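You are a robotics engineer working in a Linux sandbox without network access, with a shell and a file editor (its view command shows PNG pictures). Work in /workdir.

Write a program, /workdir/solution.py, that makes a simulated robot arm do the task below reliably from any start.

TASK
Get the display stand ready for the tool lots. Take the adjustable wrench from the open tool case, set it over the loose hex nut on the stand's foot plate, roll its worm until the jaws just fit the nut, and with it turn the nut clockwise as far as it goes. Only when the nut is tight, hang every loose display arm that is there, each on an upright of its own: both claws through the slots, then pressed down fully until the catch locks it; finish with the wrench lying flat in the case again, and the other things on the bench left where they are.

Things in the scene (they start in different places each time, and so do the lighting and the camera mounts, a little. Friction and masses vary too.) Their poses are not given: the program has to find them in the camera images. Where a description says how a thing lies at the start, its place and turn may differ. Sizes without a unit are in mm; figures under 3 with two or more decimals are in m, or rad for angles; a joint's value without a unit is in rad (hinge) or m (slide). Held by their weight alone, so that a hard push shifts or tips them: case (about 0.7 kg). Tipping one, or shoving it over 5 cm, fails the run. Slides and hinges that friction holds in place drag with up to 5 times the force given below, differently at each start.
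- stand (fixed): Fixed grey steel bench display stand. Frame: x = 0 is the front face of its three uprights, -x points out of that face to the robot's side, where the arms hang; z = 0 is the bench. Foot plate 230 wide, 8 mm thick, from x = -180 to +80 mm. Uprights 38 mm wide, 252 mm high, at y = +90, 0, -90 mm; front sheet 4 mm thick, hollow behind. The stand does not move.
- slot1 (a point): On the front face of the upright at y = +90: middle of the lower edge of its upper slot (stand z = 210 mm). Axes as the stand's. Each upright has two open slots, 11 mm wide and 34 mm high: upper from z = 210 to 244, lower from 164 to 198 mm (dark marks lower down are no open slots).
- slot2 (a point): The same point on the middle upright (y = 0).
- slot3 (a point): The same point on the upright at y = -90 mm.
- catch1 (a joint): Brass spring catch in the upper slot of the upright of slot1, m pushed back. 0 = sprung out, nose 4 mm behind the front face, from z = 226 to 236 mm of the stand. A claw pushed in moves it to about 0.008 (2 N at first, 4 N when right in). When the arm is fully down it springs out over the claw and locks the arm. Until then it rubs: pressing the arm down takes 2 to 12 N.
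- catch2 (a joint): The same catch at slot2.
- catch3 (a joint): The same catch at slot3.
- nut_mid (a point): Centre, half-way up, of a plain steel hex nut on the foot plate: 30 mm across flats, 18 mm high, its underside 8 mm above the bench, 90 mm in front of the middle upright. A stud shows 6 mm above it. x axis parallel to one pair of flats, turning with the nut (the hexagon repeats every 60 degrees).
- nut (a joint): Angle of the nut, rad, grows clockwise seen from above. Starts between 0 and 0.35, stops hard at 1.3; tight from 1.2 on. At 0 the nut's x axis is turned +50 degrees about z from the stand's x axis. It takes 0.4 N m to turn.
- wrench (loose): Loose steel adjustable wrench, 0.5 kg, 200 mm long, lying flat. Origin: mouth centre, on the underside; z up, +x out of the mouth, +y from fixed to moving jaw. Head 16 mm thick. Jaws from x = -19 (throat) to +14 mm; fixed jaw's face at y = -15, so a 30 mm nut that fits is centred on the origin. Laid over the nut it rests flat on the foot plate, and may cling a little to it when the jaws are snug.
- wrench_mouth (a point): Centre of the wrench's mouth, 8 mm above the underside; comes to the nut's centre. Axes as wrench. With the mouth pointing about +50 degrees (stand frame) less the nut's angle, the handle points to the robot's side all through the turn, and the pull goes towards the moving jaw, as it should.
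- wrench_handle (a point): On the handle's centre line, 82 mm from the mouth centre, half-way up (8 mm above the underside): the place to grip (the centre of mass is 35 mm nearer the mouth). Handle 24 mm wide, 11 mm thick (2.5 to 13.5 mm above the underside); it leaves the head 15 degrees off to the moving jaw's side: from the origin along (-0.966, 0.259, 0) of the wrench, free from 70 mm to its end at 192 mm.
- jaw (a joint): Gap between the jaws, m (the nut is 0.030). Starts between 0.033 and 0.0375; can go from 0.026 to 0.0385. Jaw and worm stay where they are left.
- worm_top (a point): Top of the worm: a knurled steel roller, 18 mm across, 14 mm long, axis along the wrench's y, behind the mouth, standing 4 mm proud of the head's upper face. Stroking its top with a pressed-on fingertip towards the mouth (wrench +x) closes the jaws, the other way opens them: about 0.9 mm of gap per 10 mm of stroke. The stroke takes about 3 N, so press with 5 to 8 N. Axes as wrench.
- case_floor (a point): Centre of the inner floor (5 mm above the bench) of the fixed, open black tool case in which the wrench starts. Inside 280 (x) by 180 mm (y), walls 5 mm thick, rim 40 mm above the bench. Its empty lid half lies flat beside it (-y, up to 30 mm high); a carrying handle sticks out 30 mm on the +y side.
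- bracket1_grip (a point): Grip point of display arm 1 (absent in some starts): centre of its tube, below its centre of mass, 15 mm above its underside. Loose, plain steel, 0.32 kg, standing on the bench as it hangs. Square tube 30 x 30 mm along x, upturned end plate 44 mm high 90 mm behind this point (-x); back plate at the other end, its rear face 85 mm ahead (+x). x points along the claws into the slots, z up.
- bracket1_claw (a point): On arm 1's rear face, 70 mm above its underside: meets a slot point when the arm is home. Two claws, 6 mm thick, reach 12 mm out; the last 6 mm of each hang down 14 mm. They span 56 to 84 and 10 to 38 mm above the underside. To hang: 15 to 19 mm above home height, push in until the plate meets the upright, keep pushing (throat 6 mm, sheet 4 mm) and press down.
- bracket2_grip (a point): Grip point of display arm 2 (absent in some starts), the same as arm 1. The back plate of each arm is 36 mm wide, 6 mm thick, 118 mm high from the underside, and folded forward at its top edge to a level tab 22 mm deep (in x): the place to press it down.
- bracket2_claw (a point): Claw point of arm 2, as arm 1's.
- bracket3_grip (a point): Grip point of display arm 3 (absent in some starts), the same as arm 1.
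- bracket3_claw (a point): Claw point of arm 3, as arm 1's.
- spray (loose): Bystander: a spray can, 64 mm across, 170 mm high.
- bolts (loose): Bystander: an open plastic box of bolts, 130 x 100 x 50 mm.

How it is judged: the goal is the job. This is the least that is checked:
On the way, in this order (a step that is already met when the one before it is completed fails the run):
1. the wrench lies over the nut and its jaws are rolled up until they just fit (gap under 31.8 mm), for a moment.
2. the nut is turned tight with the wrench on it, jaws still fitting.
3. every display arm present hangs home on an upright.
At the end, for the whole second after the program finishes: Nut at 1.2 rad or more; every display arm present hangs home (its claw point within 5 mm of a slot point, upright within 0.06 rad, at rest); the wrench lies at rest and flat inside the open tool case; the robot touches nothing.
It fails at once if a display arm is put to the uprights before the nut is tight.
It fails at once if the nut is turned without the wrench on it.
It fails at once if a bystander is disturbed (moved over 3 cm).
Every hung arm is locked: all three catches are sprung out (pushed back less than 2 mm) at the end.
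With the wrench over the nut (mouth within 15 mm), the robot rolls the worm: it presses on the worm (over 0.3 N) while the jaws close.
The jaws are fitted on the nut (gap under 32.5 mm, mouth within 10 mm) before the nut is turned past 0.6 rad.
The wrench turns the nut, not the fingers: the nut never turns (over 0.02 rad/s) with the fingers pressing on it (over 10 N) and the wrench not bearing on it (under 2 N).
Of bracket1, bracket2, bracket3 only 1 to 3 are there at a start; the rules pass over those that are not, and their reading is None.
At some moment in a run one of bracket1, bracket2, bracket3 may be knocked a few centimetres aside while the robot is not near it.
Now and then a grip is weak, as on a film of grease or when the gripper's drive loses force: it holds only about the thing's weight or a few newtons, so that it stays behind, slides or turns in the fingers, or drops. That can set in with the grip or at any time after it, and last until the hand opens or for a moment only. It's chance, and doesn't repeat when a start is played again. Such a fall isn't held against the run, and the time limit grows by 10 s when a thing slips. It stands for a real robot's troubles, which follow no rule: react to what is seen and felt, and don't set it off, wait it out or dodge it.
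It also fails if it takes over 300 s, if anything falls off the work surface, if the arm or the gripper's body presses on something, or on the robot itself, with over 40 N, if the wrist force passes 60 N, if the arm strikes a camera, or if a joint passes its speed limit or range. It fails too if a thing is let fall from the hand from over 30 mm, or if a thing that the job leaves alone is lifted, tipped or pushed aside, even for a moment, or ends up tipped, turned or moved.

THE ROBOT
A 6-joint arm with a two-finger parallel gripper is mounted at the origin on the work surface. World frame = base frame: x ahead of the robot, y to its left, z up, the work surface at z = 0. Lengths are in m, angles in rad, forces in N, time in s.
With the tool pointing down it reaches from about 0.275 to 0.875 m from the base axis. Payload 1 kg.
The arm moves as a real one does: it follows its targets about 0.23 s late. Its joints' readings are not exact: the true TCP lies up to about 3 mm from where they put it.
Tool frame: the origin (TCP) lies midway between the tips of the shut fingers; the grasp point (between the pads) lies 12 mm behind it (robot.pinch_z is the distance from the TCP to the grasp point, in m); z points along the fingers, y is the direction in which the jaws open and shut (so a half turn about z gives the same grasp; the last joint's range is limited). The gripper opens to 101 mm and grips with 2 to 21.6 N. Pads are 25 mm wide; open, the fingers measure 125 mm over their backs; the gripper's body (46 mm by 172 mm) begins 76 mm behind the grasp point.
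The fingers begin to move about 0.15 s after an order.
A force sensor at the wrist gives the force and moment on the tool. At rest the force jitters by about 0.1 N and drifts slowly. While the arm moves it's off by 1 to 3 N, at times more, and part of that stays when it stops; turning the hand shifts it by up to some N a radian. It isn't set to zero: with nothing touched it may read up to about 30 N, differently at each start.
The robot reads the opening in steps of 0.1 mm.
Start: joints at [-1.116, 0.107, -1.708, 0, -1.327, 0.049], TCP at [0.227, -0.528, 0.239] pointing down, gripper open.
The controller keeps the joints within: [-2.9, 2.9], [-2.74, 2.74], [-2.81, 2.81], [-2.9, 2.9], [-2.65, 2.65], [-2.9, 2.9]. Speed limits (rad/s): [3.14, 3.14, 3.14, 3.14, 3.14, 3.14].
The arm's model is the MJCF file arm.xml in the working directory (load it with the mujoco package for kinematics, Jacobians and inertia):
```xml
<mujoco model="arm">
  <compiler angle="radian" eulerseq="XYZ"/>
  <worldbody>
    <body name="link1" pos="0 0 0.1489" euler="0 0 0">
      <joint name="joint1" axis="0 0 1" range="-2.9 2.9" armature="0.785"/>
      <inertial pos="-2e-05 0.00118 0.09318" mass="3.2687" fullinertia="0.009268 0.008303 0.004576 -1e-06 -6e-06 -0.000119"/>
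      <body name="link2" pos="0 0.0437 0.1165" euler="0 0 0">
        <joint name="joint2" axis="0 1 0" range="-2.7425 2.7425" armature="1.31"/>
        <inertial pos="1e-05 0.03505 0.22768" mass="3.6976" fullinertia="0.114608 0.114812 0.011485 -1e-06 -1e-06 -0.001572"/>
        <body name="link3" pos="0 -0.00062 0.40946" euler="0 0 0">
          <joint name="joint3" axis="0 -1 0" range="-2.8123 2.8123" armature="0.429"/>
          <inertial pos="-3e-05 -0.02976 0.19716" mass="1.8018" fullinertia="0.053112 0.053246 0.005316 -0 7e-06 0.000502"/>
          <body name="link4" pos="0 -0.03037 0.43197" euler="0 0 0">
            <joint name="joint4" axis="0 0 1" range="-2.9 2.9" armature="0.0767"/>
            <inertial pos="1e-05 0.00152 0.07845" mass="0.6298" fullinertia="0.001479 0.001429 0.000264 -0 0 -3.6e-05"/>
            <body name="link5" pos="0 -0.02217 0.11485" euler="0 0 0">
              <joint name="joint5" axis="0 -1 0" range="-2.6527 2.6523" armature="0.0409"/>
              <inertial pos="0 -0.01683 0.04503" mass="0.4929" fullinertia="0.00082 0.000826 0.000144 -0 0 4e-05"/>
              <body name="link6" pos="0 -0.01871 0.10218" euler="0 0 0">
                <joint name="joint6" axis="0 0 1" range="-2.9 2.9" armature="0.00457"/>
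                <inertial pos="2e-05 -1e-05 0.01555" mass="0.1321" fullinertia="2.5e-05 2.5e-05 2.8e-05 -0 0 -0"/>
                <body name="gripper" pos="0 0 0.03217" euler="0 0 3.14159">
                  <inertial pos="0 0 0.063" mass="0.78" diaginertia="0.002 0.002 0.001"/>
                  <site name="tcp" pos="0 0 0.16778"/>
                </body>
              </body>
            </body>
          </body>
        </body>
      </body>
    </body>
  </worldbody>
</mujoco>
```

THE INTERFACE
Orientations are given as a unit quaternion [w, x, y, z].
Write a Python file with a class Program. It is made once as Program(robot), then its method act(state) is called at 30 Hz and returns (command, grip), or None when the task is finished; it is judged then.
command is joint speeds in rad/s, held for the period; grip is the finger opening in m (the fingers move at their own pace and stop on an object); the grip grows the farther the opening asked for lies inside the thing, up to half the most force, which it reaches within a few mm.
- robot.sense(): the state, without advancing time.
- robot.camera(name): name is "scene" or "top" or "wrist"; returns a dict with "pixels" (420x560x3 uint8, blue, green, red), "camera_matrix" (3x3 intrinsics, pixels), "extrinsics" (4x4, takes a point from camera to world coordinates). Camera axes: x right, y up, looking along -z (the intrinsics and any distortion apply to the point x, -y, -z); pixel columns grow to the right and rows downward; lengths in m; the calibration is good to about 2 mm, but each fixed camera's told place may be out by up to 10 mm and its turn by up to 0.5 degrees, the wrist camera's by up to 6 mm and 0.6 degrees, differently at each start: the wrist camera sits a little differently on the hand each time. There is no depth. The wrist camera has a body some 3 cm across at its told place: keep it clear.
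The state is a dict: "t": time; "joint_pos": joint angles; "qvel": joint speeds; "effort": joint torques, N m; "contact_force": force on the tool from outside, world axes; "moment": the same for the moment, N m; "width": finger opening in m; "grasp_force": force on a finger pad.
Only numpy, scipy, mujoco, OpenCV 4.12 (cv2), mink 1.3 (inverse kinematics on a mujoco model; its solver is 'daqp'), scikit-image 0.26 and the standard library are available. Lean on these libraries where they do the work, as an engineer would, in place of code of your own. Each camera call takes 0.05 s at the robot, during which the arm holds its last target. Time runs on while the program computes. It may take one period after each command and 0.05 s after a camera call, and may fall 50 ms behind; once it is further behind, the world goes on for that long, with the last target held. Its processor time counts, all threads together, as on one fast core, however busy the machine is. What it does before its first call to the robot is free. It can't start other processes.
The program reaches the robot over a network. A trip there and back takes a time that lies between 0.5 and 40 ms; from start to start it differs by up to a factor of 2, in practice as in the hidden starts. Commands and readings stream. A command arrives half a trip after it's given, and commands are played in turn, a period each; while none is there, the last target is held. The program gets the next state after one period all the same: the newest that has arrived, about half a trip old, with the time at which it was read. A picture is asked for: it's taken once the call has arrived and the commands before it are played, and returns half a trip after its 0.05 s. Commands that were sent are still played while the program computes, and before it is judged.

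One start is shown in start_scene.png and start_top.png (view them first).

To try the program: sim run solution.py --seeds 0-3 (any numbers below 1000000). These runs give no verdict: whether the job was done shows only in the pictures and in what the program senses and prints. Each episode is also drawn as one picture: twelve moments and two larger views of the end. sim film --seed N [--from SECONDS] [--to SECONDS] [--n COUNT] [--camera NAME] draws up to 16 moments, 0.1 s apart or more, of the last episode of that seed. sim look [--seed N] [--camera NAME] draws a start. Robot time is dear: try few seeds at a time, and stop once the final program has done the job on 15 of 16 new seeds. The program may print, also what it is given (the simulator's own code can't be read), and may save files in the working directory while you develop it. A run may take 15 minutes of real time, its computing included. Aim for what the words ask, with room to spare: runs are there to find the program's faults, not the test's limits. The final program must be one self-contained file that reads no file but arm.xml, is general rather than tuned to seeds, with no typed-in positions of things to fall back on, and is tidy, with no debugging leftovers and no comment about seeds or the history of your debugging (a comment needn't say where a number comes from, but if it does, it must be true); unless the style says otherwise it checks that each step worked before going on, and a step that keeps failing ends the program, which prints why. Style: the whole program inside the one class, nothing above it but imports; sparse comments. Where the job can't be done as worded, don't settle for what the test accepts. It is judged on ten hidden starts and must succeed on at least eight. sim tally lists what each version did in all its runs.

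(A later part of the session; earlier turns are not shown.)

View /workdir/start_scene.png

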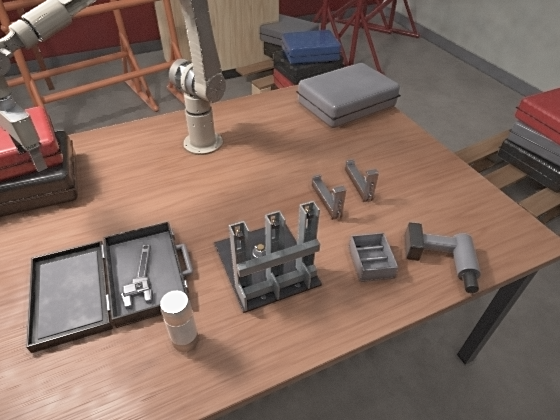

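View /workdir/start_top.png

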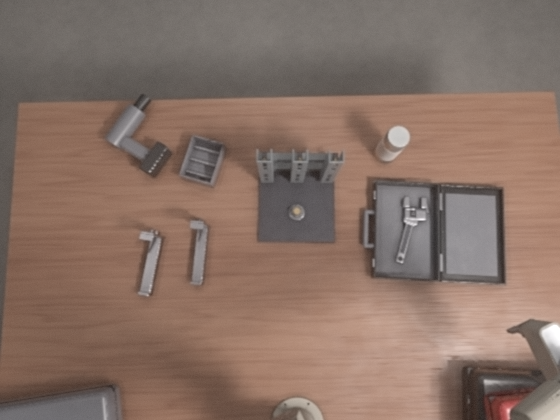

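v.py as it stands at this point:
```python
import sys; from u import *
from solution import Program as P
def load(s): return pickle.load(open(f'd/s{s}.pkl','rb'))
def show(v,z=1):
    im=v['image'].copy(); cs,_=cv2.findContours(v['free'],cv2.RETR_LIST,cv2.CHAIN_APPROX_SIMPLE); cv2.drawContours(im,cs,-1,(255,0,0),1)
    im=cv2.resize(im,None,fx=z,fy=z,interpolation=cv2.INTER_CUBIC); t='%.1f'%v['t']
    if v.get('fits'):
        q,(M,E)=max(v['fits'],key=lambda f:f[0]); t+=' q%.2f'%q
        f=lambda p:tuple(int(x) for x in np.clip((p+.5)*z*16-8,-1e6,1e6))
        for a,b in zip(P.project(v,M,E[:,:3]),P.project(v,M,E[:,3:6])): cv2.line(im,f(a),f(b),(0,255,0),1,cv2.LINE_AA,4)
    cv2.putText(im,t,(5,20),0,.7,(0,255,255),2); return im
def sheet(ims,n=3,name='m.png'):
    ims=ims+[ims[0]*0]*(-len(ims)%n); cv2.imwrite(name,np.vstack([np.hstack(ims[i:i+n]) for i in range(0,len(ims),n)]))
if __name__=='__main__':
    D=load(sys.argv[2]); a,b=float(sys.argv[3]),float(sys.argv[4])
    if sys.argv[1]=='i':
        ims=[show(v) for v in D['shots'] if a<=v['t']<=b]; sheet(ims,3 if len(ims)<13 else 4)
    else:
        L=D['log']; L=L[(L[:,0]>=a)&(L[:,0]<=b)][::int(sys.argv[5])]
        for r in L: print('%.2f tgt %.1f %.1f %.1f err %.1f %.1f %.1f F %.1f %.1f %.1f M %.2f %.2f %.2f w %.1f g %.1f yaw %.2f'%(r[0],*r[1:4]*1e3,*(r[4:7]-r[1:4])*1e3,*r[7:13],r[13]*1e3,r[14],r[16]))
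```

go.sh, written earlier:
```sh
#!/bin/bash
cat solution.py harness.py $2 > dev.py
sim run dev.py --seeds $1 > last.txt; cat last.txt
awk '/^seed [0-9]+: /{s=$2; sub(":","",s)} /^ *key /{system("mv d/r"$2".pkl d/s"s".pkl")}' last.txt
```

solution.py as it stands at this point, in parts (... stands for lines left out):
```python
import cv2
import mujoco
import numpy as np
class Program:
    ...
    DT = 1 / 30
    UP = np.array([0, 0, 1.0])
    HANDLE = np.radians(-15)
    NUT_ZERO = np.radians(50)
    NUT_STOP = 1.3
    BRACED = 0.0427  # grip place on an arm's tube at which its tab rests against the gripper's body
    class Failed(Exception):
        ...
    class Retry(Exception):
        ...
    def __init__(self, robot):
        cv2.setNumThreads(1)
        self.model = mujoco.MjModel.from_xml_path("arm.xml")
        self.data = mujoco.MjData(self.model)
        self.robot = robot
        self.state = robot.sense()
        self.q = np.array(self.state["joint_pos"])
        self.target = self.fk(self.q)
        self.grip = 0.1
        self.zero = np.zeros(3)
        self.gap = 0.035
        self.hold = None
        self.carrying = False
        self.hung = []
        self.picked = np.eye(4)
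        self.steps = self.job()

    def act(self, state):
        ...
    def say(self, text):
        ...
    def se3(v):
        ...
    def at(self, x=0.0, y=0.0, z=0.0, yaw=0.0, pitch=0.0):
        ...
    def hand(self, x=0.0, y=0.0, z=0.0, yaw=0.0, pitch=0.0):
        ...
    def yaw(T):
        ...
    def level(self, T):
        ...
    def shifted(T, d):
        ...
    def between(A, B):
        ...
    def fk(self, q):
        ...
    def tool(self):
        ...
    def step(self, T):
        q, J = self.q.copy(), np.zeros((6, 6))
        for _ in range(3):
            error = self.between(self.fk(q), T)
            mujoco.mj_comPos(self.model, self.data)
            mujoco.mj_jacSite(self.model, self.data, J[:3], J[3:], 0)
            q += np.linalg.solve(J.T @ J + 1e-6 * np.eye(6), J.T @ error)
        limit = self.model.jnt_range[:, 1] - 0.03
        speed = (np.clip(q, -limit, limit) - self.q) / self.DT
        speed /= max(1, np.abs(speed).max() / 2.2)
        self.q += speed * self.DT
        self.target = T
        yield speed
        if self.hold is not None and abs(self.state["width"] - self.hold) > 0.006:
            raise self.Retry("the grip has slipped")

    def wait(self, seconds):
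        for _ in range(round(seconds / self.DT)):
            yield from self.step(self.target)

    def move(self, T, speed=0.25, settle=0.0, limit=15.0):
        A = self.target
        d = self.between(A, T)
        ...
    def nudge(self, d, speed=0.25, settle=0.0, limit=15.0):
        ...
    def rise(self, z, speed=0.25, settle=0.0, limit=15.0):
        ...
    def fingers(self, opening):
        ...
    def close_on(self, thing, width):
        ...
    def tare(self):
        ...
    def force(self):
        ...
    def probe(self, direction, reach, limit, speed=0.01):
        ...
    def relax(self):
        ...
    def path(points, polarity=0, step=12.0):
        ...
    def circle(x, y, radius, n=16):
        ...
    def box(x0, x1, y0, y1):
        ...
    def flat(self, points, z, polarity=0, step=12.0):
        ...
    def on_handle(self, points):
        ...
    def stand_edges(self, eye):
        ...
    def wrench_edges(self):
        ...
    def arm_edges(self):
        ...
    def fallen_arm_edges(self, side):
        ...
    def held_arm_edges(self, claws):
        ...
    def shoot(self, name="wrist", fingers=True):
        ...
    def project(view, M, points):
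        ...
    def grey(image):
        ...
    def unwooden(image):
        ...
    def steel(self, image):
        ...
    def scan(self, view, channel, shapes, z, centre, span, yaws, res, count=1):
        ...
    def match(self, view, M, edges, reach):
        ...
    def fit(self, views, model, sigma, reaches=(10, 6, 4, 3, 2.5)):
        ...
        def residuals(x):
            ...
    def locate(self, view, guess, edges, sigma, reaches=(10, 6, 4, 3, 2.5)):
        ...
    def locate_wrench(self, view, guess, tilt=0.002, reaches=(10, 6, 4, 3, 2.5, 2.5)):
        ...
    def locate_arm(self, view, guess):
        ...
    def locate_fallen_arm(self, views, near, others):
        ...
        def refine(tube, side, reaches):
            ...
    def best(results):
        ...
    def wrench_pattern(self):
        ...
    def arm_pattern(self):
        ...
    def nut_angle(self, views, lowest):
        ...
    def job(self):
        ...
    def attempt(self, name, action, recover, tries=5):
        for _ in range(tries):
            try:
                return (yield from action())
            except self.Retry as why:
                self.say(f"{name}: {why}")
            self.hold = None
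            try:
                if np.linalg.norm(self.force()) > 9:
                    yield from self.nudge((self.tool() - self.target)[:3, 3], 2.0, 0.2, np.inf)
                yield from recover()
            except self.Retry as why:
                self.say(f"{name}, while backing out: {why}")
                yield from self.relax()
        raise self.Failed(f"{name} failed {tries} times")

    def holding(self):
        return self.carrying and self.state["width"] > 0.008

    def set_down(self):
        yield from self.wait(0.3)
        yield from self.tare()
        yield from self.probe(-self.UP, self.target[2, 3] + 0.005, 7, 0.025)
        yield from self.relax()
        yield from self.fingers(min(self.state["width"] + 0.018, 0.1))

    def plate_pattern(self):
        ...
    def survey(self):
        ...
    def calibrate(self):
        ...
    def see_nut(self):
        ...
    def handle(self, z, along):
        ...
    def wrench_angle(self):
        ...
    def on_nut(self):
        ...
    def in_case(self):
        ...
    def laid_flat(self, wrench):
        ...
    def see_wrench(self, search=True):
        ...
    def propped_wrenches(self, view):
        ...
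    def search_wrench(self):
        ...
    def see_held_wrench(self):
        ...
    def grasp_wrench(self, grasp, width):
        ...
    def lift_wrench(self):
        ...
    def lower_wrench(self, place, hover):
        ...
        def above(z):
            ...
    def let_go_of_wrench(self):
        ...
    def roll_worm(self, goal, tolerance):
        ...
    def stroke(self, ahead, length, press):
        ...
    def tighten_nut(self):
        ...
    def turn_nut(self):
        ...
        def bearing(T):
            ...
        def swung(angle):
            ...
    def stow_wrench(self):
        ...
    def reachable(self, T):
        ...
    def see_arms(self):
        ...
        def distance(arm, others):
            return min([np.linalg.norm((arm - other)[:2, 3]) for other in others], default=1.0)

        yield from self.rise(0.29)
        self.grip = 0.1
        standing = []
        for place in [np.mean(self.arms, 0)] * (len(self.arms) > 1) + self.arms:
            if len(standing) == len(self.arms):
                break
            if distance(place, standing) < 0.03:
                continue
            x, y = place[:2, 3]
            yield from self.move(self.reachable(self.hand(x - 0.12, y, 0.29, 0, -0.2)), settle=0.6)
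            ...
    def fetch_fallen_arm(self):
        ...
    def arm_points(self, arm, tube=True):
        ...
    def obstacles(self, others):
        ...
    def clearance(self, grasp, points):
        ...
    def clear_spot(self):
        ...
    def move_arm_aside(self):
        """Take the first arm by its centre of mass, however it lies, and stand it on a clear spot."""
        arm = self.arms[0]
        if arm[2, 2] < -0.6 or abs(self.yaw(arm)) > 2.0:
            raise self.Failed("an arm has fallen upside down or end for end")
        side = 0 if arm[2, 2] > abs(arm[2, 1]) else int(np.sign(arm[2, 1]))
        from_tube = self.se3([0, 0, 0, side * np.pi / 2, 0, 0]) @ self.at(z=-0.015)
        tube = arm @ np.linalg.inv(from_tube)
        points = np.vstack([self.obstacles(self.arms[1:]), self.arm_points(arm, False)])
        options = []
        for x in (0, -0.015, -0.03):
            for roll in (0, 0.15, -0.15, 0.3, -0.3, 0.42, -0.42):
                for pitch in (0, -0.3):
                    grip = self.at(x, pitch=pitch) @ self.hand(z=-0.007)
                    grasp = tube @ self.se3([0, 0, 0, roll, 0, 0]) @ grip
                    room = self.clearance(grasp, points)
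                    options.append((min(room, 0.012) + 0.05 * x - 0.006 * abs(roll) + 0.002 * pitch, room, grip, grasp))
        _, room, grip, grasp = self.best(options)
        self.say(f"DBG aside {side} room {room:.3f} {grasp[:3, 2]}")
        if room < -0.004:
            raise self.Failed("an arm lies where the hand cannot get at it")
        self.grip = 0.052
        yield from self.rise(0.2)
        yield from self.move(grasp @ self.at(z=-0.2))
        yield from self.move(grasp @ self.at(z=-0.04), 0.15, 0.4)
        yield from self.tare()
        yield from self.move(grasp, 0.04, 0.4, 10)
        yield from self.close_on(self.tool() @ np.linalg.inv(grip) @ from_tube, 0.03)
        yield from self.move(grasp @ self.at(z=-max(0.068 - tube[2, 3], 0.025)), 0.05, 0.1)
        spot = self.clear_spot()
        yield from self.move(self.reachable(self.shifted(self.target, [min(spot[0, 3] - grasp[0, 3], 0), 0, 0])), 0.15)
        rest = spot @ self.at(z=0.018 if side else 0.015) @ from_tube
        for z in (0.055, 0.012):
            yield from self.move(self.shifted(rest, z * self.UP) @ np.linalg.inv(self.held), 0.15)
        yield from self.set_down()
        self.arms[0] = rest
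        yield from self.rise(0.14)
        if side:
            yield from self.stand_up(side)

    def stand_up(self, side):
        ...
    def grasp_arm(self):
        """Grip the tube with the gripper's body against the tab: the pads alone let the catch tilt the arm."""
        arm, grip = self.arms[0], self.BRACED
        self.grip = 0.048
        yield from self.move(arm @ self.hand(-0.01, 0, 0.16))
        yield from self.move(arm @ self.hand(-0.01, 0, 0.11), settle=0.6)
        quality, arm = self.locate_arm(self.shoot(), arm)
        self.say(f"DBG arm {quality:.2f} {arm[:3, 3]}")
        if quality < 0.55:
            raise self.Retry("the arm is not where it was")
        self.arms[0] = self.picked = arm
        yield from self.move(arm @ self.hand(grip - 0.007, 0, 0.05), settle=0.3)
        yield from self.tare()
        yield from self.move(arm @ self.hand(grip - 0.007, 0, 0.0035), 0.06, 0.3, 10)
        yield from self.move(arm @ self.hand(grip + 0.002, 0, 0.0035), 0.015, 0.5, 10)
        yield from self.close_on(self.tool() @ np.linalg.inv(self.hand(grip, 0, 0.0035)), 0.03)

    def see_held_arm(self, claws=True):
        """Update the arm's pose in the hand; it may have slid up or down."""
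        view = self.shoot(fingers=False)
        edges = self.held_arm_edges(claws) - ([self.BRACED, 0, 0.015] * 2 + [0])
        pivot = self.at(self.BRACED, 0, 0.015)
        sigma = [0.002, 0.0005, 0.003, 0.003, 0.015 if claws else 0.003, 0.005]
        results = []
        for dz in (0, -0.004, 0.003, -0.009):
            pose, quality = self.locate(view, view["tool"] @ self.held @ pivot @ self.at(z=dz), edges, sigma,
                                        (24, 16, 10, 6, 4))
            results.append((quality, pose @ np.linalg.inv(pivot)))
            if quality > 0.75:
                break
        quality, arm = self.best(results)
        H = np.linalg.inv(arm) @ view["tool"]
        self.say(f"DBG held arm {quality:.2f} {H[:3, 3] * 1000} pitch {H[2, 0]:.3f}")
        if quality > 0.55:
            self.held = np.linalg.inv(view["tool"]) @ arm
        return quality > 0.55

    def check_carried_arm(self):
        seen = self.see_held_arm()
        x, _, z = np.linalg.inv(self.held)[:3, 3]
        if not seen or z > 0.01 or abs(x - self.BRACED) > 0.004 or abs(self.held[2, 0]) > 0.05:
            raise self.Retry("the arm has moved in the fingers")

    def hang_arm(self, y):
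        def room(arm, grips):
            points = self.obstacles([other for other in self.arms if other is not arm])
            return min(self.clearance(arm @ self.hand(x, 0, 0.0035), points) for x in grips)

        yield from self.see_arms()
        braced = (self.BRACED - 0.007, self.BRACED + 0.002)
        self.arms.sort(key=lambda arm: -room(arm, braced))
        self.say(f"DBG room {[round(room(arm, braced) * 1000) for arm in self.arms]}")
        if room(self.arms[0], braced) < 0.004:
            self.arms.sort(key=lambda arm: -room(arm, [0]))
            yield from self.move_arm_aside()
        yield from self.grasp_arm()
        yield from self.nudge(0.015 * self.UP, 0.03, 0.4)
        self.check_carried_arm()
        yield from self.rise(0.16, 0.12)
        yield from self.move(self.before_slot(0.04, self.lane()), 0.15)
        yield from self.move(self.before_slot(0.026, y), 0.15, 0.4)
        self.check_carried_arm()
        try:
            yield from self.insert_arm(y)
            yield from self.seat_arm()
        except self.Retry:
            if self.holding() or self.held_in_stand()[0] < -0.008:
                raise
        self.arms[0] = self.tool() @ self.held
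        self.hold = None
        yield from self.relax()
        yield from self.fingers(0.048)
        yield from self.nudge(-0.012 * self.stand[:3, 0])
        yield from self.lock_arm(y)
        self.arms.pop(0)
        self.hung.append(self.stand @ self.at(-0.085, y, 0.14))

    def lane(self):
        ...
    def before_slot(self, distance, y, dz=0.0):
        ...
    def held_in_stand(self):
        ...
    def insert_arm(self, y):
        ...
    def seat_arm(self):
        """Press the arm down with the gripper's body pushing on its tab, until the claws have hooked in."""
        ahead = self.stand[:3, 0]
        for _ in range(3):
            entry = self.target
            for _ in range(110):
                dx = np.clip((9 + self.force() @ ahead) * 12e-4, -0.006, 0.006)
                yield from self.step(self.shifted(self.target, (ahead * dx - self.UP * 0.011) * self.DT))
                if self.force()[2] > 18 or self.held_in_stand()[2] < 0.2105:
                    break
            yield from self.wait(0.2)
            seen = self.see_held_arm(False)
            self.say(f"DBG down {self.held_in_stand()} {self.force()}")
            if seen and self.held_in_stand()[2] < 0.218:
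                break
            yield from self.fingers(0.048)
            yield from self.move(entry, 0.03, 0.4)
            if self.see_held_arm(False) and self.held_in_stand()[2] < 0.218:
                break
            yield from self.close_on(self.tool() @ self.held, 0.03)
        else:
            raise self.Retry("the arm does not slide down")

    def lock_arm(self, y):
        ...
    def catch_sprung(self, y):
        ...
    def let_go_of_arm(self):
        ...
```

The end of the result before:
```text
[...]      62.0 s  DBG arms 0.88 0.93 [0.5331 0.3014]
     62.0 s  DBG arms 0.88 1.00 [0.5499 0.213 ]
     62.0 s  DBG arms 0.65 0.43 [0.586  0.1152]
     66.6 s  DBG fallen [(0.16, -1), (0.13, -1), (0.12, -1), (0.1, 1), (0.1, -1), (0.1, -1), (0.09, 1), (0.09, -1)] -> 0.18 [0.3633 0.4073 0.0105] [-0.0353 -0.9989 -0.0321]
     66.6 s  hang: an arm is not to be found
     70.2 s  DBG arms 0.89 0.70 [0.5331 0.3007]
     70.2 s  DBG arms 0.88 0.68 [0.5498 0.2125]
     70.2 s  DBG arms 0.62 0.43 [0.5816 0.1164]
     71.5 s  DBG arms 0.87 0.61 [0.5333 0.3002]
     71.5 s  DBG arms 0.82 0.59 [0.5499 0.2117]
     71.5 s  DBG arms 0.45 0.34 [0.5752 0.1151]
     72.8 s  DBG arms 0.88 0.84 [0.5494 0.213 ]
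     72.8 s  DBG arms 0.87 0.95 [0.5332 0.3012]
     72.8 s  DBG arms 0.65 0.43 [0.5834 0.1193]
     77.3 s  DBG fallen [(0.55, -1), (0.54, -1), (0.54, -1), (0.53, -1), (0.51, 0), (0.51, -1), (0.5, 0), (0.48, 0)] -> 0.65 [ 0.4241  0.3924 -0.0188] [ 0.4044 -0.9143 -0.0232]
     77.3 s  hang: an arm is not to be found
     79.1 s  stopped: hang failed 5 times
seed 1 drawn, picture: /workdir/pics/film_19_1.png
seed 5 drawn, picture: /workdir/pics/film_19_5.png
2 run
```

```bash
cd /workdir; python - <<'E'
s=open('solution.py').read()
def rep(a,b):
    global s
    assert a in s,a
    s=s.replace(a,b)
def sub(a,b,new):
    global s
    i=s.index(a); j=s.index(b,i) if b else len(s); s=s[:i]+new+s[j:]
sub("            self.hold = None\n            try:","    def holding",'''            for _ in range(3):
                try:
                    yield from self.halt()
                    yield from recover()
                    break
                except self.Retry as why:
                    self.say(f"{name}, while backing out: {why}")
            else:
                raise self.Failed(f"{name}: the hand is stuck")
        raise self.Failed(f"{name} failed {tries} times")

    def halt(self):
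        """Stop, back off from any contact, and let the fingers settle on whatever they still hold."""
        self.hold = None
        if np.linalg.norm(self.force()) > 9:
            yield from self.nudge((self.tool() - self.target)[:3, 3], 2.0, limit=np.inf)
        yield from self.wait(0.7)
        if self.holding():
            self.hold = self.state["width"]

''')
rep("""    def set_down(self):
""","""    def set_down(self):
        self.hold = None
""")
rep("""        except self.Retry:
            if self.holding()""","""        except self.Retry:
            yield from self.halt()
            if self.holding()""")
rep("self.hand(x - 0.12, y, 0.29, 0, -0.2)","self.hand(x - 0.095, y, 0.29, 0, -0.2)")
open('solution.py','w').write(s)
E
./go.sh 1,5 x3.py | grep -v "DBG held\|DBG arms"
```

```text
seed 1: ran (204.46 s, 6.47 s of it while the program computed)
  peaks (forces smoothed over 0.04 s; joint_speed as a share of its limit): {'wrist_N': 23.54, 'joint_speed': 0.69}
  printed:
    key 63007450
      0.0 s  DBG stand 0.94 wrench 0.57 case 0.70 arms [0.94, 0.93, 0.93]
     10.7 s  DBG calibrated 0.92 [  0.1977  -6.867   -1.1217  -0.8295  -1.0591 -10.85     3.3627   0.0233  -0.2454   7.1233  -3.9547  -9.5767] nut 0.27
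     14.2 s  DBG room [35, -3, 22]
     16.1 s  DBG arm 0.89 [ 0.4581  0.4022 -0.0011]
     20.0 s  TEST drop in 6.5
     28.0 s  hang: the grip has slipped
     37.8 s  DBG fallen [(0.9, 0), (0.83, 0), (0.77, 0), (0.7, 1), (0.69, -1), (0.69, 1), (0.69, 1), (0.68, 0)] -> 0.94 [ 0.5529 -0.1081  0.0207] [-0.0144 -0.0034  0.9999]
     37.8 s  DBG aside 0 room 0.020 [-0.0143 -0.0038 -0.9999]
     52.7 s  DBG room [90, 29, 22]
     54.2 s  DBG arm 0.95 [ 0.21    0.2999 -0.0011]
     67.5 s  DBG in [-0.0005 -0.09    0.2268] [-11.4133  -0.5376   5.0677]
     69.8 s  DBG down [-0.0004 -0.0899  0.2101] [-10.5356  -0.4999   8.0306]
     77.0 s  DBG brass 79.0 107.0 129.0
     77.0 s  DBG pressed 0.2570 True
     77.0 s  LOCKED
     79.8 s  DBG room [-2, -13]
     79.8 s  DBG aside 0 room 0.020 [ 0.  0. -1.]
     84.2 s  TEST drop in 3.4
     93.1 s  DBG arm 0.02 [ 0.2034  0.2993 -0.0011]
     93.1 s  hang: the arm is not where it was
    100.3 s  DBG room [90, 73]
    102.5 s  DBG arm 0.98 [ 0.2051  0.2574 -0.0011]
    114.9 s  DBG in [-0.0008  0.0001  0.2269] [-9.7    -0.3264  4.7873]
    117.2 s  DBG down [-0.0006 -0.0002  0.2101] [-11.0878  -0.7566   8.759 ]
    124.4 s  DBG brass 78.0 107.0 130.0
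    124.4 s  DBG pressed 0.2571 True
    124.4 s  LOCKED
    126.8 s  DBG room [74]
    128.7 s  DBG arm 0.89 [ 0.5055  0.2256 -0.0011]
    132.6 s  TEST drop in 3.3
    136.2 s  hang: the arm has moved in the fingers
    144.1 s  DBG fallen [(0.88, 0), (0.84, 0), (0.74, 0), (0.73, 0), (0.71, 0), (0.66, 1), (0.66, -1), (0.66, 1)] -> 0.97 [0.5293 0.0589 0.0218] [-0.007   0.0088  0.9999]
    144.1 s  DBG aside 0 room 0.016 [ 0.0313 -0.2855 -0.9579]
    149.8 s  hang: the fingers did not close on the right place
    160.5 s  DBG fallen [(0.98, 0), (0.87, 0), (0.8, 0), (0.77, 0), (0.71, 0), (0.68, 0), (0.67, 0), (0.66, 0)] -> 0.97 [0.5292 0.0586 0.0215] [-0.0098  0.0035  0.9999]
    160.5 s  DBG aside 0 room 0.016 [ 0.0289 -0.2909 -0.9563]
    166.3 s  hang: the fingers did not close on the right place
    177.1 s  DBG fallen [(0.98, 0), (0.88, 0), (0.77, 0), (0.75, 0), (0.7, 0), (0.69, 0), (0.67, 0), (0.67, 0)] -> 0.98 [0.5293 0.0585 0.0216] [-0.0088  0.0028  1.    ]
    177.1 s  DBG aside 0 room 0.016 [ 0.0298 -0.2915 -0.9561]
    182.6 s  hang: the fingers did not close on the right place
    193.4 s  DBG fallen [(0.98, 0), (0.9, 0), (0.77, 0), (0.74, 0), (0.72, 0), (0.68, 0), (0.67, 0), (0.67, 0)] -> 0.97 [0.5288 0.0581 0.0213] [-0.0121 -0.0005  0.9999]
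    193.4 s  DBG aside 0 room 0.016 [ 0.0266 -0.295  -0.9551]
    198.6 s  hang: the fingers did not close on the right place
    203.1 s  stopped: hang failed 5 times
seed 5: ran (209.79 s, 4.99 s of it while the program computed)
  peaks (forces smoothed over 0.04 s; joint_speed as a share of its limit): {'wrist_N': 23.09, 'joint_speed': 0.7}
  printed:
    key 34351648
      0.0 s  DBG stand 0.93 wrench 0.55 case 0.71 arms [0.93, 0.89, 0.86]
     10.5 s  DBG calibrated 0.93 [-6.047   1.398  -1.1244  2.1345 -1.0944  4.9582 -1.8072 -6.5376  1.2261  3.5512  0.3487 -6.256 ] nut 0.35
     13.9 s  DBG room [9, 7, -18]
     15.9 s  DBG arm 0.98 [ 0.5242  0.4045 -0.0011]
     19.8 s  TEST drop in 6.7
     34.5 s  hang: the arm has come off the upright
     44.6 s  DBG fallen [(1.0, -1), (1.0, -1), (0.89, -1), (0.81, -1), (0.81, -1), (0.8, 1), (0.76, 0), (0.74, 0)] -> 1.00 [ 0.5626 -0.0504  0.0225] [ 0.0269 -0.9996  0.0089]
     44.6 s  DBG aside -1 room 0.025 [ 0.0279  0.0052 -0.9996]
     71.7 s  DBG room [91, 17, -18]
     73.3 s  DBG arm 0.86 [ 0.2276  0.2295 -0.0011]
     86.5 s  DBG in [ 0.0001 -0.0903  0.2269] [-11.2018   0.1979   5.3225]
     88.8 s  DBG down [ 0.0061 -0.0888  0.2081] [-10.8963   1.0961   8.6848]
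     96.0 s  DBG brass 56.0 88.0 106.0
     96.0 s  DBG pressed 0.2572 True
     96.0 s  LOCKED
     98.6 s  DBG room [17, -19]
    100.5 s  DBG arm 0.98 [ 0.5332  0.3023 -0.0011]
    104.4 s  TEST drop in 4.0
    108.8 s  hang: the arm has moved in the fingers
    118.0 s  DBG fallen [(0.94, 0), (0.78, 0), (0.75, 0), (0.72, 1), (0.7, 1), (0.69, 1), (0.68, -1), (0.68, 1)] -> 0.93 [0.5632 0.0153 0.0361] [ 0.2849 -0.0035  0.9586]
    118.0 s  DBG aside 0 room 0.016 [ 0.2597 -0.3096 -0.9147]
    123.2 s  hang: the fingers did not close on the right place
    135.3 s  DBG fallen [(0.91, 0), (0.77, 0), (0.75, 0), (0.72, 1), (0.7, 1), (0.69, -1), (0.68, 1), (0.67, 0)] -> 0.91 [0.5573 0.016  0.0372] [0.2347 0.0042 0.9721]
    135.3 s  DBG aside 0 room 0.016 [ 0.2044 -0.3058 -0.9299]
    148.9 s  DBG room [90, 43]
    150.4 s  DBG arm 1.00 [ 0.2498  0.2619 -0.0011]
    162.7 s  DBG in [-0.0006  0.0001  0.227 ] [-11.1355   1.158    5.3787]
    165.0 s  DBG down [-0.0006  0.      0.21  ] [-11.1368   0.9968   8.1842]
    172.3 s  DBG brass 61.0 90.0 104.0
    172.3 s  DBG pressed 0.2571 True
    172.3 s  LOCKED
    174.5 s  DBG room [43]
    176.4 s  DBG arm 1.00 [ 0.5502  0.2142 -0.0011]
    180.2 s  TEST drop in 2.3
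    183.4 s  hang: the grip has slipped
    186.7 s  DBG room [26]
    188.6 s  DBG arm 0.98 [ 0.5693  0.1779 -0.0011]
    198.8 s  DBG in [-0.0007  0.0902  0.227 ] [-11.2756   0.3727   5.0349]
    201.0 s  DBG down [-0.0007  0.0902  0.2103] [-11.0719   0.4802   8.44  ]
    208.3 s  DBG brass 60.0 90.0 107.0
    208.3 s  DBG pressed 0.2568 True
    208.3 s  LOCKED
seed 1 drawn, picture: /workdir/pics/film_21_1.png
seed 5 drawn, picture: /workdir/pics/film_21_5.png
2 run
```

```bash
cd /workdir; python v.py l 1 148.5 150.2 8; python v.py l 5 122 123.4 8;  python v.py l 5 139.5 147 15; grep -n "held arm" last.txt | sed -n 1,40p; python v.py i 5 80 100; sim film --seed 5 --from 56 --to 71 --n 12
```

View /workdir/m.png

View /workdir/pics/part_5_0.png

```text
148.53 tgt 529.4 58.4 20.2 err -0.5 5.5 18.4 F 0.6 0.5 0.2 M 0.18 0.11 -0.14 w 52.0 g 0.0 yaw 0.13
148.79 tgt 529.5 56.9 15.1 err -0.5 2.0 6.9 F -0.5 0.1 -0.6 M 0.17 0.12 -0.15 w 52.0 g 0.0 yaw 0.13
149.06 tgt 529.5 56.9 15.1 err 0.1 0.3 1.1 F 0.4 -0.1 -0.0 M 0.19 0.12 -0.15 w 52.0 g 0.0 yaw 0.13
149.32 tgt 529.5 56.9 15.1 err 0.3 0.2 0.7 F -0.3 -0.1 0.9 M 0.19 0.18 -0.16 w 52.0 g 0.4 yaw 0.13
149.59 tgt 529.5 56.9 15.1 err 0.6 -1.2 0.5 F 0.3 -1.4 0.2 M 0.02 0.14 -0.13 w 35.2 g 10.0 yaw 0.13
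149.86 tgt 529.5 56.9 15.1 err 0.6 -1.2 0.5 F 0.1 -1.3 1.0 M -0.07 0.10 -0.13 w 35.2 g 10.1 yaw 0.13
150.12 tgt 529.5 56.9 15.1 err 0.6 -1.2 0.5 F -0.1 -1.2 1.5 M -0.05 0.10 -0.13 w 35.2 g 10.2 yaw 0.13
122.01 tgt 564.1 14.2 32.9 err -5.0 5.3 15.6 F -0.2 -0.2 0.3 M -1.09 0.04 0.01 w 52.0 g 0.0 yaw -0.04
122.28 tgt 565.0 13.1 29.7 err -2.0 1.5 4.6 F -0.4 -0.4 0.0 M -1.08 0.04 0.01 w 52.0 g 0.0 yaw -0.04
122.54 tgt 565.0 13.1 29.7 err 0.1 0.3 0.8 F 0.2 0.0 0.1 M -1.09 0.03 0.01 w 52.0 g 0.0 yaw -0.04
122.81 tgt 565.0 13.1 29.7 err 0.3 0.2 0.4 F -0.1 -0.3 -0.2 M -1.10 0.05 0.01 w 52.0 g 0.0 yaw -0.04
123.08 tgt 565.0 13.1 29.7 err -0.1 -1.3 1.0 F -1.3 -1.6 3.0 M -1.62 0.04 -0.13 w 35.4 g 10.0 yaw -0.04
123.34 tgt 565.0 13.1 29.7 err -0.1 -1.4 1.0 F -1.2 -1.1 2.8 M -1.46 0.10 -0.11 w 35.4 g 10.1 yaw -0.04
139.51 tgt 554.4 20.3 50.5 err -2.6 5.0 14.9 F 0.3 -0.4 0.7 M -1.08 -0.02 0.06 w 52.0 g 0.0 yaw -0.07
140.01 tgt 558.7 13.8 30.7 err -1.7 2.2 6.7 F 0.6 -0.7 0.2 M -1.08 -0.03 0.06 w 52.0 g 0.0 yaw -0.07
140.51 tgt 558.7 13.8 30.7 err 0.1 0.1 0.3 F 0.2 0.1 0.2 M -1.09 -0.02 0.06 w 52.0 g 0.0 yaw -0.07
141.01 tgt 558.7 13.8 30.8 err -0.1 -1.1 0.6 F -0.2 -0.9 2.1 M -1.33 0.04 -0.00 w 34.8 g 10.1 yaw -0.07
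141.51 tgt 552.5 23.1 59.0 err 0.8 -6.4 -20.4 F 0.0 -1.2 -3.1 M -0.96 0.13 0.04 w 32.0 g 10.3 yaw -0.07
142.09 tgt 538.7 23.4 59.3 err 13.3 -0.3 -0.3 F 0.4 -0.2 -2.8 M -0.93 0.08 0.05 w 32.0 g 10.3 yaw -0.07
142.59 tgt 430.1 25.2 59.3 err 71.8 -0.5 1.5 F 0.1 0.7 -2.8 M -0.92 0.03 0.07 w 32.0 g 10.3 yaw -0.07
143.09 tgt 310.9 27.1 59.3 err 62.4 0.5 3.8 F 0.8 -0.2 -1.3 M -0.94 0.12 0.04 w 32.0 g 10.3 yaw -0.07
143.59 tgt 288.6 28.1 59.3 err 7.2 0.4 2.0 F -0.1 -0.5 -2.8 M -0.94 0.13 0.03 w 32.0 g 10.3 yaw -0.07
144.09 tgt 276.9 97.5 60.1 err 8.4 -52.7 -1.1 F 0.3 -1.3 -2.6 M -1.04 0.03 0.07 w 32.0 g 10.3 yaw -0.07
144.59 tgt 255.3 226.2 61.4 err 13.2 -71.1 -0.8 F 1.4 -1.9 -2.7 M -1.11 -0.07 0.20 w 32.0 g 10.3 yaw -0.06
145.09 tgt 249.8 258.8 60.8 err 2.0 -10.3 0.4 F 0.7 -0.8 -1.7 M -1.17 -0.20 0.30 w 32.0 g 10.3 yaw -0.05
145.59 tgt 249.8 258.8 18.8 err 0.4 0.0 14.7 F 0.3 -1.0 -2.6 M -1.24 -0.21 0.30 w 32.0 g 10.3 yaw -0.05
146.09 tgt 249.8 258.8 16.3 err 0.4 0.5 3.2 F -0.0 0.1 -0.3 M -1.21 -0.22 0.29 w 32.0 g 10.3 yaw -0.05
146.59 tgt 249.8 258.8 3.8 err 0.1 0.4 8.6 F -1.7 -1.0 6.4 M -1.50 0.15 0.30 w 31.9 g 10.3 yaw -0.05
13:     20.9 s  DBG held arm 0.68 [41.3519 -0.3914  1.1353] pitch -0.012
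14:     26.0 s  DBG held arm 0.92 [40.9696 -0.3026  7.7027] pitch -0.015
26:     59.0 s  DBG held arm 0.76 [42.3391 -0.3119  2.4201] pitch -0.005
27:     64.6 s  DBG held arm 0.81 [42.5771 -0.228   2.6392] pitch -0.000
29:     69.8 s  DBG held arm 0.86 [42.6948 -0.2583  2.3267] pitch -0.000
53:    107.2 s  DBG held arm 0.59 [44.439  -0.6065  5.3485] pitch 0.013
54:    112.2 s  DBG held arm 0.65 [44.3044 -0.5262  1.612 ] pitch 0.013
56:    117.2 s  DBG held arm 0.91 [44.2877 -0.6216  1.7034] pitch 0.013
67:    133.5 s  DBG held arm 0.73 [42.8231 -0.3397  2.2372] pitch 0.001
68:    136.2 s  DBG held arm 0.38 [45.1706 -0.8881  4.6535] pitch -0.004
107:     20.6 s  DBG held arm 0.76 [43.1174 -0.0826  3.6338] pitch 0.003
108:     25.5 s  DBG held arm 0.81 [44.4306 -0.1459  3.0291] pitch 0.016
120:     78.1 s  DBG held arm 0.81 [41.8168 -0.0738  2.524 ] pitch -0.007
121:     83.6 s  DBG held arm 0.84 [42.2549 -0.1586  2.4523] pitch -0.002
123:     88.8 s  DBG held arm 0.86 [36.4691 -0.8053  4.5354] pitch -0.001
134:    105.2 s  DBG held arm 0.81 [42.3556 -0.2498  3.5184] pitch -0.003
135:    108.8 s  DBG held arm 0.43 [42.4945  1.0257 10.0522] pitch -0.004
156:    155.1 s  DBG held arm 0.84 [41.9931 -0.0813  2.7717] pitch -0.006
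157:    159.9 s  DBG held arm 0.81 [42.1322 -0.2175  2.7293] pitch -0.005
159:    165.0 s  DBG held arm 0.77 [42.2386 -0.2374  2.8037] pitch -0.005
170:    181.1 s  DBG held arm 0.89 [41.6207 -0.1455  2.8488] pitch -0.007
177:    193.4 s  DBG held arm 0.86 [41.5971 -0.1305  2.8769] pitch -0.007
178:    195.9 s  DBG held arm 0.86 [41.7284 -0.2476  2.8508] pitch -0.006
180:    201.0 s  DBG held arm 0.91 [41.818  -0.2435  2.8703] pitch -0.006
picture: /workdir/pics/part_1_5.png
```

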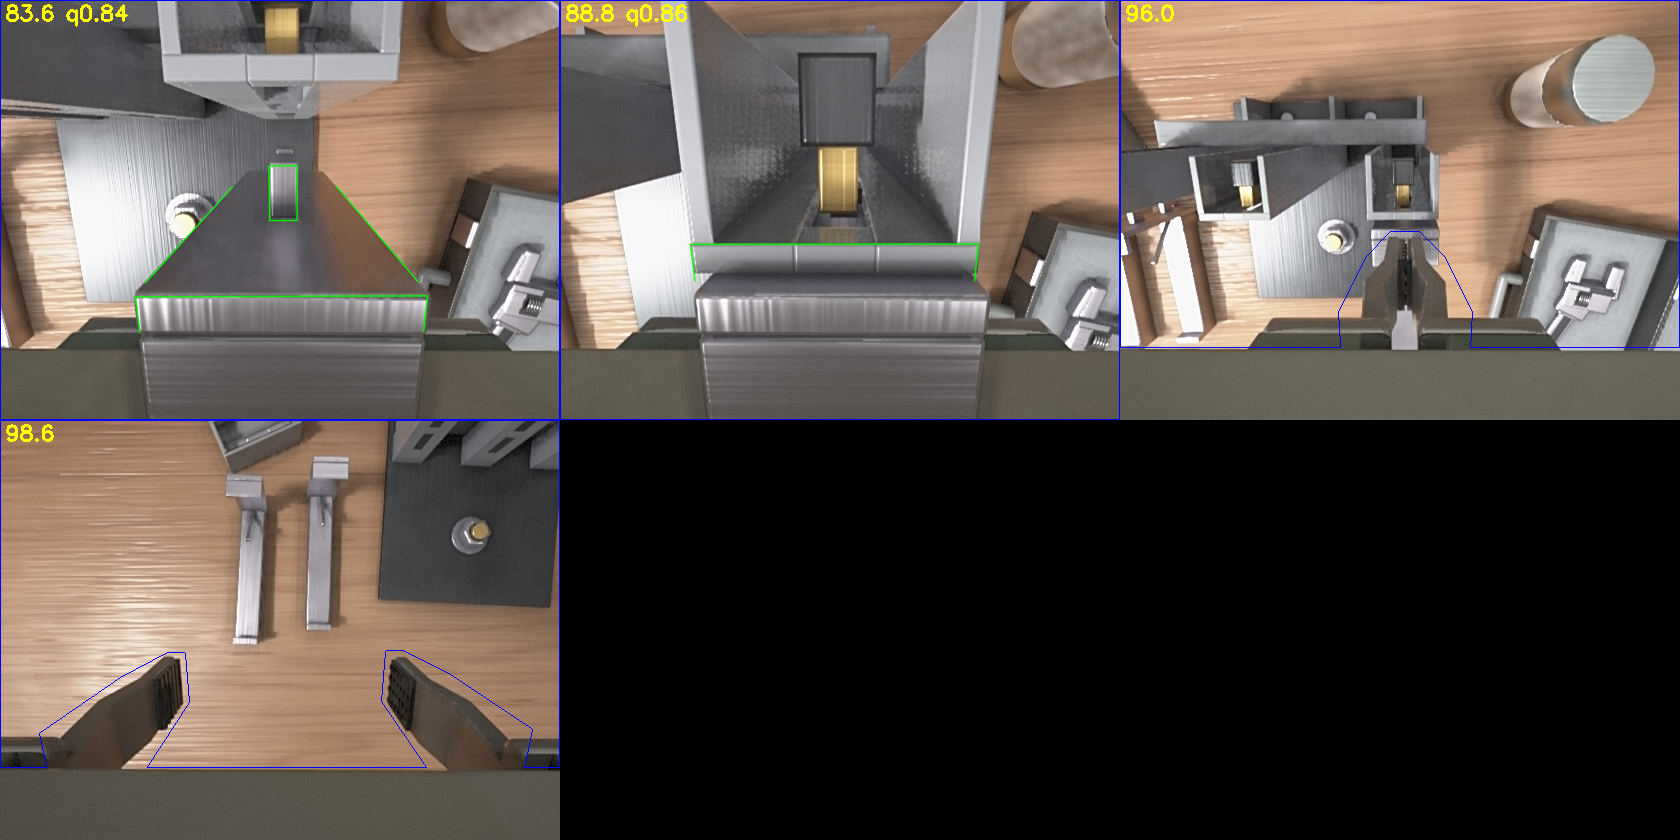

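```text
The path /workdir/pics/part_5_0.png does not exist. Please provide a valid path.
```

```bash
cd /workdir; python - <<'E'
s=open('solution.py').read()
def rep(a,b):
    global s
    assert a in s,a
    s=s.replace(a,b)
def sub(a,b,new):
    global s
    i=s.index(a); j=s.index(b,i) if b else len(s); s=s[:i]+new+s[j:]
sub("    def see_held_arm","    def hang_arm",'''    def braced_arm(self, slide=0.0, pitch=0.0):
        """The arm's pose in the hand, slid upwards and pitched about the tab's edge on the gripper's body."""
        tab = self.at(0.063, 0, 0.115)
        return np.linalg.inv(self.hand(self.BRACED, 0, 0.0035)) @ tab @ self.at(z=slide, pitch=pitch) @ np.linalg.inv(tab)

    def measure_held_arm(self, claws):
        """Returns (quality, [slide, pitch]) from the top of the back plate and, if in sight, the upper claw."""
        view, edges = self.shoot(fingers=False), self.held_arm_edges(claws)
        M = np.linalg.inv(self.mount)
        results = []
        for slide in (0, -0.003, 0.003, -0.007, -0.012, -0.017):
            x, quality = self.fit([view], lambda x: [(M @ self.braced_arm(slide + x[0], x[1]) @ self.at(y=x[2]), edges)],
                                  [0.003, 0.02 if claws else 1e-4, 0.0005], (20, 14, 10, 7))
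            results.append((quality, x[:2] + [slide, 0]))
            if quality > 0.8:
                break
        return self.best(results)

    def see_held_arm(self, claws=True):
        quality, shift = self.measure_held_arm(claws)
        shift = (shift - self.as_grasped) * [1, claws]
        self.say(f"DBG held arm {quality:.2f} {shift * 1000}")
        if quality > 0.6:
            self.held = self.braced_arm(*shift)
        return quality > 0.6 and shift[0] > -0.007 and abs(shift[1]) < 0.06

    def check_carried_arm(self):
        if not self.see_held_arm():
            raise self.Retry("the arm has moved in the fingers")

''')
rep("""np.linalg.inv(self.hand(grip, 0, 0.0035)), 0.03)
""","""self.braced_arm(), 0.03)
        quality, self.as_grasped = self.measure_held_arm(True)
        self.say(f"DBG grasped {quality:.2f} {self.as_grasped * 1000}")
        if quality < 0.5 or (np.abs(self.as_grasped) > (0.004, 0.04)).any():
            self.as_grasped = np.zeros(2)
""")
rep("""            seen = self.see_held_arm(False)
""","""            seen = self.see_held_arm(False)
""")
rep("self.arms.sort(key=lambda arm: -room(arm, braced))","self.arms = sorted(self.arms, key=lambda arm: -room(arm, braced))")
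rep("self.arms.sort(key=lambda arm: -room(arm, [0]))","self.arms = sorted(self.arms, key=lambda arm: -room(arm, [0]))")
rep("room, grip, grasp))\n        _, room, grip, grasp = ","room, roll, grip, grasp))\n        _, room, roll, grip, grasp = ")
rep("""from_tube, 0.03)
        yield from self.move(grasp @ self.at(z=-max(0.068 - tube[2, 3], 0.025)), 0.05, 0.1)
""","""from_tube, 0.034)
        self.hold = 0.034
        yield from self.move(grasp @ self.at(z=-max(0.068 - tube[2, 3], 0.025)), 0.05, 0.3)
        # Gripped aslant, the tube stays a little askew between the pads, which shows in the opening.
        askew = -np.sign(roll) * max(self.state["width"] - 0.03, 0) / 0.017
        self.held = np.linalg.inv(grip) @ self.se3([0, 0, 0, askew, 0, 0]) @ from_tube
""")
open('solution.py','w').write(s)
E
cat > t8.py <<'E'
from v import *
import glob
for f in sorted(glob.glob('d/s*.pkl')):
    D=pickle.load(open(f,'rb')); p=P.__new__(P); p.mount=D['mount']; out=[]
    for v in D['shots']:
        if v['name']=='wrist' and v.get('fits') and v['free'][330].all() and v['free'][300].all() and v['free'][270].all():
            n=len(v['fits'][0][1][1]); w=dict(v,image=v['image'].astype(np.float32),free=v['free']*0+1); p.shoot=lambda **k:w
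            claws=n>30; q,x=p.measure_held_arm(claws); out.append('%s%.0f:%.2f %.1f %.0f'%('' if claws else 'D',v['t'],q,x[0]*1e3,x[1]*1e3))
    print(f,' | '.join(out))
E
python t8.py
```

View /workdir/pics/part_1_5.png

```text
d/s0.pkl 21:0.89 0.2 -3 | 27:0.97 -0.0 -7 | 43:0.89 0.2 -13 | 46:0.92 -0.1 -13 | 62:0.92 0.6 -3
d/s0full.pkl 
d/s0x.pkl 
d/s1.pkl 21:0.84 -3.0 -19 | 26:0.92 -4.1 -20 | 59:0.92 1.6 -1 | 65:0.89 1.2 -3 | D70:0.82 1.2 0 | 107:0.81 2.5 15 | 112:0.95 1.9 13 | D117:0.82 1.5 0 | 133:0.78 1.0 0 | 136:0.30 -1.0 -22
d/s2.pkl 98:0.97 0.7 -2 | 101:0.97 0.5 1 | D106:0.91 1.1 0
d/s3.pkl 108:0.84 -0.8 -14 | 112:0.86 -0.8 -9 | D117:0.86 -0.4 0 | 134:0.86 -0.4 -9 | 156:0.86 -0.5 -9 | 178:0.84 -0.4 -8 | 200:0.81 -0.4 -8
d/s5.pkl 21:0.92 0.1 9 | 26:0.95 0.1 14 | 78:0.95 0.7 -13 | 84:0.92 0.7 -8 | D89:0.82 1.1 0 | 105:0.95 0.0 -5 | 109:0.43 -5.9 3 | 155:0.97 0.7 -10 | 160:0.84 0.8 -6 | D165:0.91 0.9 -0 | 181:0.89 0.0 -17 | 193:0.92 -0.1 -18 | 196:0.95 -0.0 -15 | D201:0.91 0.5 0
d/sdrop0.pkl 21:0.89 0.2 -3 | 27:0.97 -0.0 -7 | 43:0.89 0.2 -13 | 46:0.92 -0.1 -13 | 62:0.92 0.6 -3
d/sdrop1.pkl 21:0.95 1.0 -1 | 26:0.95 0.7 -1 | 43:0.81 1.0 4 | 60:0.95 1.3 -1
d/sdrop5.pkl 21:0.95 0.1 9 | 26:0.95 0.1 14 | 42:0.92 0.0 -5 | 46:0.54 2.3 -5 | 61:0.92 -0.1 -18
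```

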